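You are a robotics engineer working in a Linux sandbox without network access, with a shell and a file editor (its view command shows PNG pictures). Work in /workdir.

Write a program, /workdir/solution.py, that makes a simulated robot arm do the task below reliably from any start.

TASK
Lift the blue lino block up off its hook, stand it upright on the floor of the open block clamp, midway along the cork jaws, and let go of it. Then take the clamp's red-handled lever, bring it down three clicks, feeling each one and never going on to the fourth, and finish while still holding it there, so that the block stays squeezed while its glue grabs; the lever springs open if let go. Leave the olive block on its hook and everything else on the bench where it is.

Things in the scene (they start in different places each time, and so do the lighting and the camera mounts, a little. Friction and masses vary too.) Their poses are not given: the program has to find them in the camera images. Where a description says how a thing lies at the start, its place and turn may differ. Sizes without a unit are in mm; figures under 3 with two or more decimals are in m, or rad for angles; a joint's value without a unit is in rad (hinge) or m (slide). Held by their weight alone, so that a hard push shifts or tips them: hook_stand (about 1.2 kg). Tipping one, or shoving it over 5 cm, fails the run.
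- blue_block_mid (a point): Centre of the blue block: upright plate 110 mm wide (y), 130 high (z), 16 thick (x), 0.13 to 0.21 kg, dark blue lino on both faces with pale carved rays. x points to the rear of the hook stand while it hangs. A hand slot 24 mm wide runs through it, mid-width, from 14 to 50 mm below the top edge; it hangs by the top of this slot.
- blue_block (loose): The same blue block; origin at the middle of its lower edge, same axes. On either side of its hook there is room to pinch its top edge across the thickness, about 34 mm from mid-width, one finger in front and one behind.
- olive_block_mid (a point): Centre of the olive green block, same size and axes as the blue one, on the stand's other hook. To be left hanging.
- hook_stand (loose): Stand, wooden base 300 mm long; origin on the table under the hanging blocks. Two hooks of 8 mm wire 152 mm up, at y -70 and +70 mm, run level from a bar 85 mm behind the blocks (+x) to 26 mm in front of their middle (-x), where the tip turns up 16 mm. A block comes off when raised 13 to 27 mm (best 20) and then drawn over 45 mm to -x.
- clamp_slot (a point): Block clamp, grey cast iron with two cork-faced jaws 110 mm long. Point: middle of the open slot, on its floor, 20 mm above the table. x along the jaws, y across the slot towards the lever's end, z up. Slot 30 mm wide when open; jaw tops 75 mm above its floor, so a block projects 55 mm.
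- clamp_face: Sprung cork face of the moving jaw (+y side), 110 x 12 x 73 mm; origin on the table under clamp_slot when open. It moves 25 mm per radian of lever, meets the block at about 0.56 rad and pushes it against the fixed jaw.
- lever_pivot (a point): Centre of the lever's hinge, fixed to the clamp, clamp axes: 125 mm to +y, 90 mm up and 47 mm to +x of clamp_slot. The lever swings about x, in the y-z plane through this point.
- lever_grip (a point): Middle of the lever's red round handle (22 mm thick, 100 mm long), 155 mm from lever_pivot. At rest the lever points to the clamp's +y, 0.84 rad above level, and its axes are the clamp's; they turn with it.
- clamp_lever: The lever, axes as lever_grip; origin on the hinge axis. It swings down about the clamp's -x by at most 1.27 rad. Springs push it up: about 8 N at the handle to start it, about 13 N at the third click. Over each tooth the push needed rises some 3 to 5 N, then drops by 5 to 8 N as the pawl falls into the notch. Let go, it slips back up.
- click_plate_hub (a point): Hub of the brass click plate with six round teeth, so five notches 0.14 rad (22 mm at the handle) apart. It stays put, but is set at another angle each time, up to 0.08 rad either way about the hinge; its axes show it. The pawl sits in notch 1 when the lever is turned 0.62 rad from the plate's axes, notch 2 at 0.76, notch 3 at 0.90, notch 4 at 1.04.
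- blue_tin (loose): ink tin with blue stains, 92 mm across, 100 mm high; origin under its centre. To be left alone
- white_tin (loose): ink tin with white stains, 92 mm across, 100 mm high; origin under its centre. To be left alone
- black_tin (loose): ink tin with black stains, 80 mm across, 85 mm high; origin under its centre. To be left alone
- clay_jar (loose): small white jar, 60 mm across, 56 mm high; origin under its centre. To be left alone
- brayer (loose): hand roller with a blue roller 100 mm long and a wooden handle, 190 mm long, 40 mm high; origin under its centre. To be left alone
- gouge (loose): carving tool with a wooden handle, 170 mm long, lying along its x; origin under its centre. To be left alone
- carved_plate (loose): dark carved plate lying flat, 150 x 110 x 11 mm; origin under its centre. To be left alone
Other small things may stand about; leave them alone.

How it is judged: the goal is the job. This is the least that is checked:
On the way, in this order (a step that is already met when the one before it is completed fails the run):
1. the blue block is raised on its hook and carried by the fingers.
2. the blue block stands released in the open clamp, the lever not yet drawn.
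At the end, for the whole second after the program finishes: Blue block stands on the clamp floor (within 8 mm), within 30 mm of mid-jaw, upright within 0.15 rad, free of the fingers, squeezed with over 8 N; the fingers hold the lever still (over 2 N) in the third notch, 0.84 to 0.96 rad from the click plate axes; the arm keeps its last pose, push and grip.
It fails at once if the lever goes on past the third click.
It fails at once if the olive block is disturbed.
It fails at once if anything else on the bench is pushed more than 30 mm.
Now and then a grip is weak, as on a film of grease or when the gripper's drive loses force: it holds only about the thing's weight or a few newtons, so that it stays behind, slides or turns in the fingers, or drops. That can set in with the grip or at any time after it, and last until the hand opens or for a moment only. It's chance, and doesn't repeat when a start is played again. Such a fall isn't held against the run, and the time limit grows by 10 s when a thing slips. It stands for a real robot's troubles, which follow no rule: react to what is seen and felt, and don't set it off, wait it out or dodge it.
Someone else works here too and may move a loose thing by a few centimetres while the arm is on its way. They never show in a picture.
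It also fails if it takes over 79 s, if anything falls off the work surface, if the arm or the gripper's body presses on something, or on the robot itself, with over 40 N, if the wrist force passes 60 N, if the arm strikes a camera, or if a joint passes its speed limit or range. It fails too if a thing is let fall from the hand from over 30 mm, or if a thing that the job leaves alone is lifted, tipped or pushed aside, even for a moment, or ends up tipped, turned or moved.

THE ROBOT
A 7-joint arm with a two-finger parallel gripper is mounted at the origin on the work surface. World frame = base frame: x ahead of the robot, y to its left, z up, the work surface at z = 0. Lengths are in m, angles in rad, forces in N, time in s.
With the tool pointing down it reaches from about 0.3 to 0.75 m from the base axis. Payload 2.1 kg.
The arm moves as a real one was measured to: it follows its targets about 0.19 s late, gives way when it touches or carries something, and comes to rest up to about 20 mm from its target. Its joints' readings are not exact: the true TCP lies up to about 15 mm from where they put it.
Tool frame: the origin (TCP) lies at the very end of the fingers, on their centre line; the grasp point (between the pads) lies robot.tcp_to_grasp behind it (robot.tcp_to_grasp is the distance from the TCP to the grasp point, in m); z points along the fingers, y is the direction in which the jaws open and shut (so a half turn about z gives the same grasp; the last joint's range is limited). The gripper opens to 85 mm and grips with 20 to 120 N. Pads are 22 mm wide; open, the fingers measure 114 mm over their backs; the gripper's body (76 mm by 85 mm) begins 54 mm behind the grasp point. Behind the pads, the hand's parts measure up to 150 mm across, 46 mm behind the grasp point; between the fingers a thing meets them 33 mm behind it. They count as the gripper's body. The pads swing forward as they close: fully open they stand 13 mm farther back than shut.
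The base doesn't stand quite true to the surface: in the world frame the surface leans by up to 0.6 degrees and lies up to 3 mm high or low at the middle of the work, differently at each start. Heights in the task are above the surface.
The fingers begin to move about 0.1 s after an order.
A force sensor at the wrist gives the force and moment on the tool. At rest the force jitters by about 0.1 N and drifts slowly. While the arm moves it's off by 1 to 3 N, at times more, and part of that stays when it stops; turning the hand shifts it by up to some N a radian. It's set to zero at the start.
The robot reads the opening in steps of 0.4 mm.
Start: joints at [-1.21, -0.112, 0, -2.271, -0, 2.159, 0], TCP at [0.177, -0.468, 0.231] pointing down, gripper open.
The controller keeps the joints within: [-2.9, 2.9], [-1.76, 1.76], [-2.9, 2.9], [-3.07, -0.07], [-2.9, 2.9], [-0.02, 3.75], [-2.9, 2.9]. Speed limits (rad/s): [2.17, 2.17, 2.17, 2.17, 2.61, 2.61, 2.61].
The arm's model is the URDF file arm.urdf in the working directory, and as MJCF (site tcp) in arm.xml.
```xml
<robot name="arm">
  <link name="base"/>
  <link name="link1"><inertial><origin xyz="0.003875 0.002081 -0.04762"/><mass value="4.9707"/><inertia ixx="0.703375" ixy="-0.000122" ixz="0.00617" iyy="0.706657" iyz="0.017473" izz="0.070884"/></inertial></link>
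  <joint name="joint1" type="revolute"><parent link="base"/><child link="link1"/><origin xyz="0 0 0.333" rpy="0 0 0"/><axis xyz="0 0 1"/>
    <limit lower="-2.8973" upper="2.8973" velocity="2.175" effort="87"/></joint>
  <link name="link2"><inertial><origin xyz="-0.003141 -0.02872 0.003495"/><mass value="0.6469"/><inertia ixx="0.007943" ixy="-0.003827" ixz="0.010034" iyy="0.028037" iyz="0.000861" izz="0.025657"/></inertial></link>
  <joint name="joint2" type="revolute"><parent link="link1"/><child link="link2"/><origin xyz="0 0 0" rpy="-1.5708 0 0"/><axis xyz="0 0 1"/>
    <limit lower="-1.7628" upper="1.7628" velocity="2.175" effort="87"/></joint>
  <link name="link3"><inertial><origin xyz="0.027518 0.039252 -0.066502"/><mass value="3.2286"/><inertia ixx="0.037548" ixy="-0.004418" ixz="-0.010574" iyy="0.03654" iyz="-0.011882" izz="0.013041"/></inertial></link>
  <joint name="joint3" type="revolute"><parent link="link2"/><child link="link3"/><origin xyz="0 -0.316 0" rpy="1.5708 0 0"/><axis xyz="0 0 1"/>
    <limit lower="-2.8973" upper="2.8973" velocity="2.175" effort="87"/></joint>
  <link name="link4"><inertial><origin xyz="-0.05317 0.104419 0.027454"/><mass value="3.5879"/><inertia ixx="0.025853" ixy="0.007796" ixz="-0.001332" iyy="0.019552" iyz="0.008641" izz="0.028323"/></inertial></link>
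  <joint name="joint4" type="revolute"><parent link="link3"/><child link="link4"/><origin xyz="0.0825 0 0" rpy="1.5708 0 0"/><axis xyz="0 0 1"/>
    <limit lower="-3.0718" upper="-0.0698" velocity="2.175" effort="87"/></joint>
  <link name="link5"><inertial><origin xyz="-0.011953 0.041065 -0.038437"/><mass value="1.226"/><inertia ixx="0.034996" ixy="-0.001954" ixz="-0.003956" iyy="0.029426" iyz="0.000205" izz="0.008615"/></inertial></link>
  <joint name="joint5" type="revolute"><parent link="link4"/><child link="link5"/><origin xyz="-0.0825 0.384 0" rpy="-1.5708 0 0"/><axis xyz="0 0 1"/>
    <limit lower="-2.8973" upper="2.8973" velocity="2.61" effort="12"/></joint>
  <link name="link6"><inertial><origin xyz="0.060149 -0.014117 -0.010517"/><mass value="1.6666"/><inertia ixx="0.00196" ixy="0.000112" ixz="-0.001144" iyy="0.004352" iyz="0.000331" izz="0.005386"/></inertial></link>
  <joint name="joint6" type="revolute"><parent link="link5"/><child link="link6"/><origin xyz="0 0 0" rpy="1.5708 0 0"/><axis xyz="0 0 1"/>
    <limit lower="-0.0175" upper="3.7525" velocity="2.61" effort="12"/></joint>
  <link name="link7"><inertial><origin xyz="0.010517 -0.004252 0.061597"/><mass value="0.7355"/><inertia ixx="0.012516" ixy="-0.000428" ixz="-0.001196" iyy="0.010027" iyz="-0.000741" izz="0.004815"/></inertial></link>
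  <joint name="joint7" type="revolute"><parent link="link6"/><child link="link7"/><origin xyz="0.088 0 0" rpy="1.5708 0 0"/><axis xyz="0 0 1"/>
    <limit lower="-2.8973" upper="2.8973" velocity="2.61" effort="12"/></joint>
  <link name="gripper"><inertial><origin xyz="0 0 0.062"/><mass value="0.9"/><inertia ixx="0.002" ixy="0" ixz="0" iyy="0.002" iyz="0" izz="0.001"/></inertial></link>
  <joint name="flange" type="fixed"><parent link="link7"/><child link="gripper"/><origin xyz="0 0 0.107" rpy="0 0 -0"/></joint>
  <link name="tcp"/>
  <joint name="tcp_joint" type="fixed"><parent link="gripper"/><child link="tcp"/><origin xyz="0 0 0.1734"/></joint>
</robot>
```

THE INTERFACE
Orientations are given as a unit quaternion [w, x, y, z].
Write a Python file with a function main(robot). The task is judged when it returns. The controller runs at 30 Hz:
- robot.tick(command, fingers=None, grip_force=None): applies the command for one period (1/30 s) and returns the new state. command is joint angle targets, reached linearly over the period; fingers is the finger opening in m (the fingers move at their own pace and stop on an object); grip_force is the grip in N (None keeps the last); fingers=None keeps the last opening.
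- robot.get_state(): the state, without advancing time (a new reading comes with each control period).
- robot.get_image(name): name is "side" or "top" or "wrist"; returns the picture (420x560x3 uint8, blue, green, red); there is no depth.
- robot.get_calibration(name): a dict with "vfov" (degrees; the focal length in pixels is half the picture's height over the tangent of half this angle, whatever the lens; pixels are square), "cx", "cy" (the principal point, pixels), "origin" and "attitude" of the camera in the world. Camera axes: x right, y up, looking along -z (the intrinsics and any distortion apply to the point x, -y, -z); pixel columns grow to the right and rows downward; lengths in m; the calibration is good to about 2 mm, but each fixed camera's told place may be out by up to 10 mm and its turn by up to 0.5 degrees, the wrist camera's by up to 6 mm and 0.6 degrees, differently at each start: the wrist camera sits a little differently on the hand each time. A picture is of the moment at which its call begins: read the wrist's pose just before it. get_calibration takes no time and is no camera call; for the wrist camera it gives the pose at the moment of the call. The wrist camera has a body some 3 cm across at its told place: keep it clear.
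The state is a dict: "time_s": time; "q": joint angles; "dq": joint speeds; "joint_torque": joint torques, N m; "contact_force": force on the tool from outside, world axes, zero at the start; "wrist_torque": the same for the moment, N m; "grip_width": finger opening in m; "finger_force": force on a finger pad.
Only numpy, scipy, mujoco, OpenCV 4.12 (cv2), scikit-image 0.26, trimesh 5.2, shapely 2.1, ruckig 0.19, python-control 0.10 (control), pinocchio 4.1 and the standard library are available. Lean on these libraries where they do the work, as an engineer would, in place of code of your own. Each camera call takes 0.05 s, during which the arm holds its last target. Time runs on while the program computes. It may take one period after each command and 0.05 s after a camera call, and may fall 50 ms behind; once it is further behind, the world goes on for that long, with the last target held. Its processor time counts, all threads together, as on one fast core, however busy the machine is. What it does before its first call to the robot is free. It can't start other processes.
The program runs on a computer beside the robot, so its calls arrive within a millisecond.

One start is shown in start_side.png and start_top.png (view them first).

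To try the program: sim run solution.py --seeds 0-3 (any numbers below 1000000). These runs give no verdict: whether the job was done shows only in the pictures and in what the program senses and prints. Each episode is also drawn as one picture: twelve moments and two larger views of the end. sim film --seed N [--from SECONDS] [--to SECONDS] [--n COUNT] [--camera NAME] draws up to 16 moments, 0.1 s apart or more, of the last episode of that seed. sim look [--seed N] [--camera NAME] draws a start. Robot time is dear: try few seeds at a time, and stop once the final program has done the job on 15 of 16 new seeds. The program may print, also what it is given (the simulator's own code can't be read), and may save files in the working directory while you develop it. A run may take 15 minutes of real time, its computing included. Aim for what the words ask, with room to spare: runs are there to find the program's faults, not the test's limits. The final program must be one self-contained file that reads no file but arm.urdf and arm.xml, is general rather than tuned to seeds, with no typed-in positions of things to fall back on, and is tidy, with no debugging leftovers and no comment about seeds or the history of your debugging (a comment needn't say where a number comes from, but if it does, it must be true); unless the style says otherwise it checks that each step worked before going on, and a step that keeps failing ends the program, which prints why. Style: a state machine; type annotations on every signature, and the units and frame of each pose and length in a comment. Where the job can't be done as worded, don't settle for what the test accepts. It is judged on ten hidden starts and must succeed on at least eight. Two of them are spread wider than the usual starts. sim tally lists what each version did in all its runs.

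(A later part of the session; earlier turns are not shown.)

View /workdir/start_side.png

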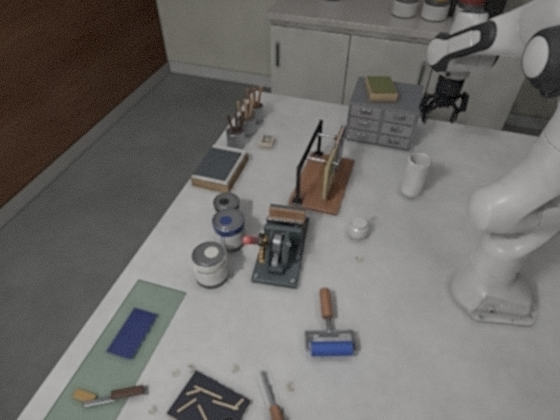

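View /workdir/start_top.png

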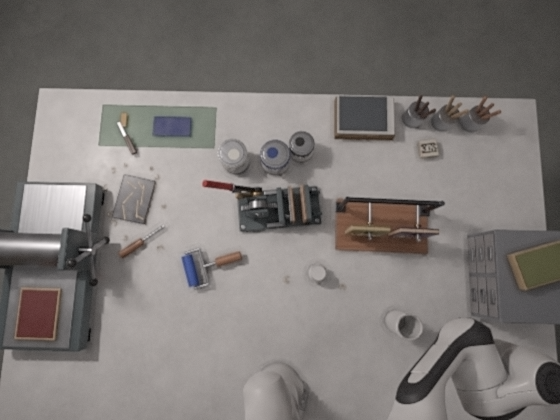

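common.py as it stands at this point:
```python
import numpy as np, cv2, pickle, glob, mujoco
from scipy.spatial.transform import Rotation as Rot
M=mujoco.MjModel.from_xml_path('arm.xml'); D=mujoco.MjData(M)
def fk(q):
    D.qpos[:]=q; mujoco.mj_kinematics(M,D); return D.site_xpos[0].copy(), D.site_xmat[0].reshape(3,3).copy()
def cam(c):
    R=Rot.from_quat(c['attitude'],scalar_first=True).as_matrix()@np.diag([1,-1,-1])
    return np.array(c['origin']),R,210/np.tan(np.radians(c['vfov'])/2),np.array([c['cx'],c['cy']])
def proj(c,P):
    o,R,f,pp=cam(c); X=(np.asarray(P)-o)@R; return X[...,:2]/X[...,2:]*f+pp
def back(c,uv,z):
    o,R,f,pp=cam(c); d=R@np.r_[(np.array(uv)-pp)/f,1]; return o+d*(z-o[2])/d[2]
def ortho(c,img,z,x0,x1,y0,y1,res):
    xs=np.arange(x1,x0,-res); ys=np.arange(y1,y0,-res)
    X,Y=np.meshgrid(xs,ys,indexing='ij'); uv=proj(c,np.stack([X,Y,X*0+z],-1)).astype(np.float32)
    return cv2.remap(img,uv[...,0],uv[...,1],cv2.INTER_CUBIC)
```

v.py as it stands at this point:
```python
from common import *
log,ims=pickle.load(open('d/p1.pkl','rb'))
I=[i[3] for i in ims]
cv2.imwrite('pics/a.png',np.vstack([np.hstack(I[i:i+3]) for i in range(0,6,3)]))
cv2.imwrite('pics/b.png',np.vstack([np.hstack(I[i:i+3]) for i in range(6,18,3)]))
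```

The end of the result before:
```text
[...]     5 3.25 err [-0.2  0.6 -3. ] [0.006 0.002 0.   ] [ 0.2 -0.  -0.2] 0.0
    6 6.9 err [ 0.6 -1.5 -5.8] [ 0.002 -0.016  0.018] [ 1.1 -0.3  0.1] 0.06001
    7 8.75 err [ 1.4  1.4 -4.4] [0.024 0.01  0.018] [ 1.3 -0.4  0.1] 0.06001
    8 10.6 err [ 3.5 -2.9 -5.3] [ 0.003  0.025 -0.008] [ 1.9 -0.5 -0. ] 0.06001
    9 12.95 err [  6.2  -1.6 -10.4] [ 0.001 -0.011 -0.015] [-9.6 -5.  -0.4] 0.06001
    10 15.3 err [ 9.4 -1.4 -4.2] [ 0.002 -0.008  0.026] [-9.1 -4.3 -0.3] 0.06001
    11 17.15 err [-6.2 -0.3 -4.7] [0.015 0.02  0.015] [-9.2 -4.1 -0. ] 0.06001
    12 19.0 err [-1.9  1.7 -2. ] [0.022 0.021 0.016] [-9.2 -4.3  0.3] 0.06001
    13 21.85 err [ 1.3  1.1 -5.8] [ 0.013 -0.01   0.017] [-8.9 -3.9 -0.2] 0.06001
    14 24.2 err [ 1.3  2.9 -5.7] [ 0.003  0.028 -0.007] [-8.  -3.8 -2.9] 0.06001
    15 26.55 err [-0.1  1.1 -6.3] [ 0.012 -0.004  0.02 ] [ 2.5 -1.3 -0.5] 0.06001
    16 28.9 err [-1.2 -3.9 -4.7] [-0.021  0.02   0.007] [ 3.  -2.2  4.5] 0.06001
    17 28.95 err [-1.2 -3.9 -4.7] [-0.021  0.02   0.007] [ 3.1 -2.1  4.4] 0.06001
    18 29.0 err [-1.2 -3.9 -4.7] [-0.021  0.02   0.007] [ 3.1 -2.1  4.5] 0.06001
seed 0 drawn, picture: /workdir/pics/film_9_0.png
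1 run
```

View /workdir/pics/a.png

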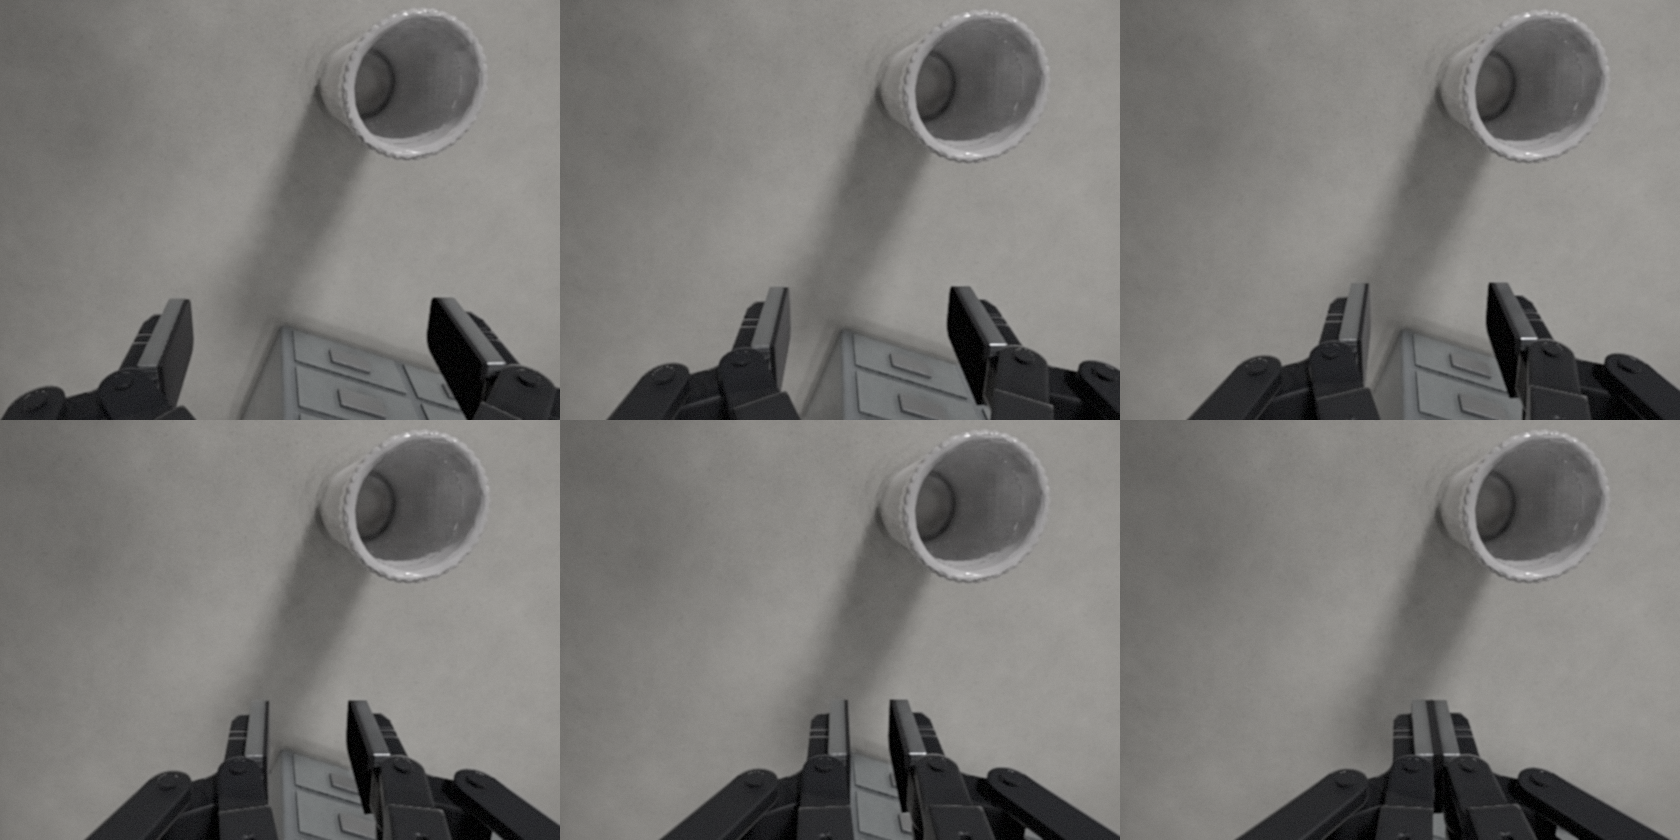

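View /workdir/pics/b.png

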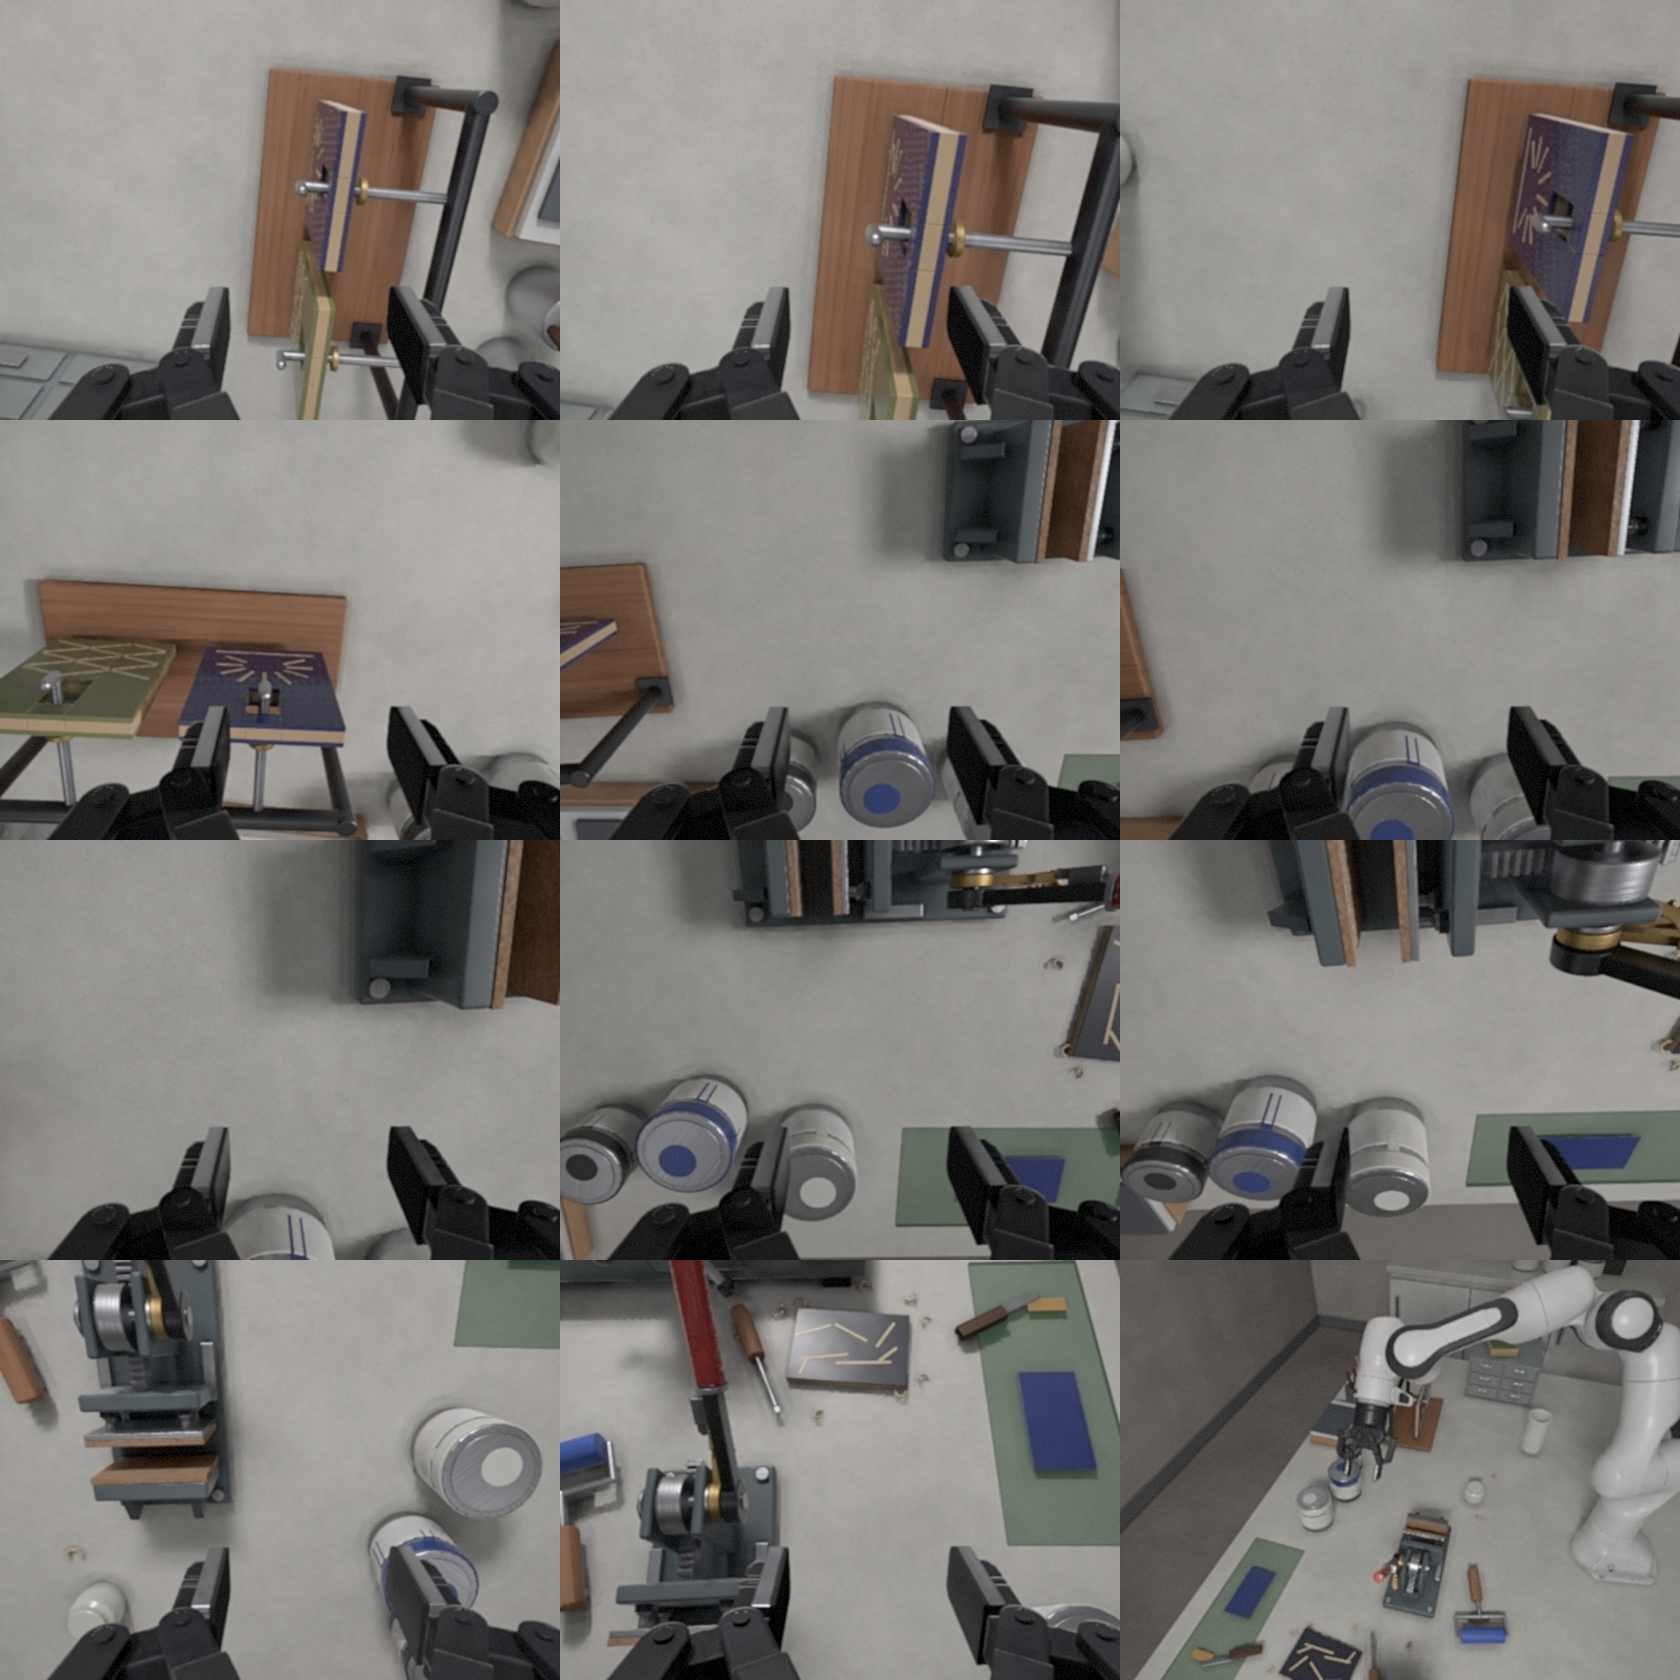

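```bash
cd /workdir; cat > v.py <<'E'
from common import *
import matplotlib; matplotlib.use('Agg'); import matplotlib.pyplot as plt
log,ims=pickle.load(open('d/p1.pkl','rb'))
t=np.array([s['time_s'] for q,s in log]); qc=np.array([q for q,s in log]); q=np.array([s['q'] for _,s in log]); F=np.array([s['contact_force'] for _,s in log]);T=np.array([s['wrist_torque'] for _,s in log])
fig,ax=plt.subplots(10,1,figsize=(18,18))
for j in range(7):
    ax[j].plot(t,q[:,j]-np.interp(t-0.19,t,qc[:,j]));ax[j].plot(t,np.gradient(qc[:,j],t)*0.03); ax[j].grid(); ax[j].set_ylim(-.05,.05)
ax[7].plot(t,F); ax[8].plot(t,T); ax[9].plot(t,[s['grip_width'] for _,s in log])
plt.tight_layout(); plt.savefig('pics/a.png',dpi=90)
I=[cv2.resize(ims[i][3],None,fx=1.8,fy=1.8,interpolation=cv2.INTER_CUBIC) for i in (7,15,16,13)]
cv2.imwrite('pics/b.png',np.vstack([np.hstack(I[:2]),np.hstack(I[2:])]))
E
python v.py
```

View /workdir/pics/a.png

View /workdir/pics/b.png

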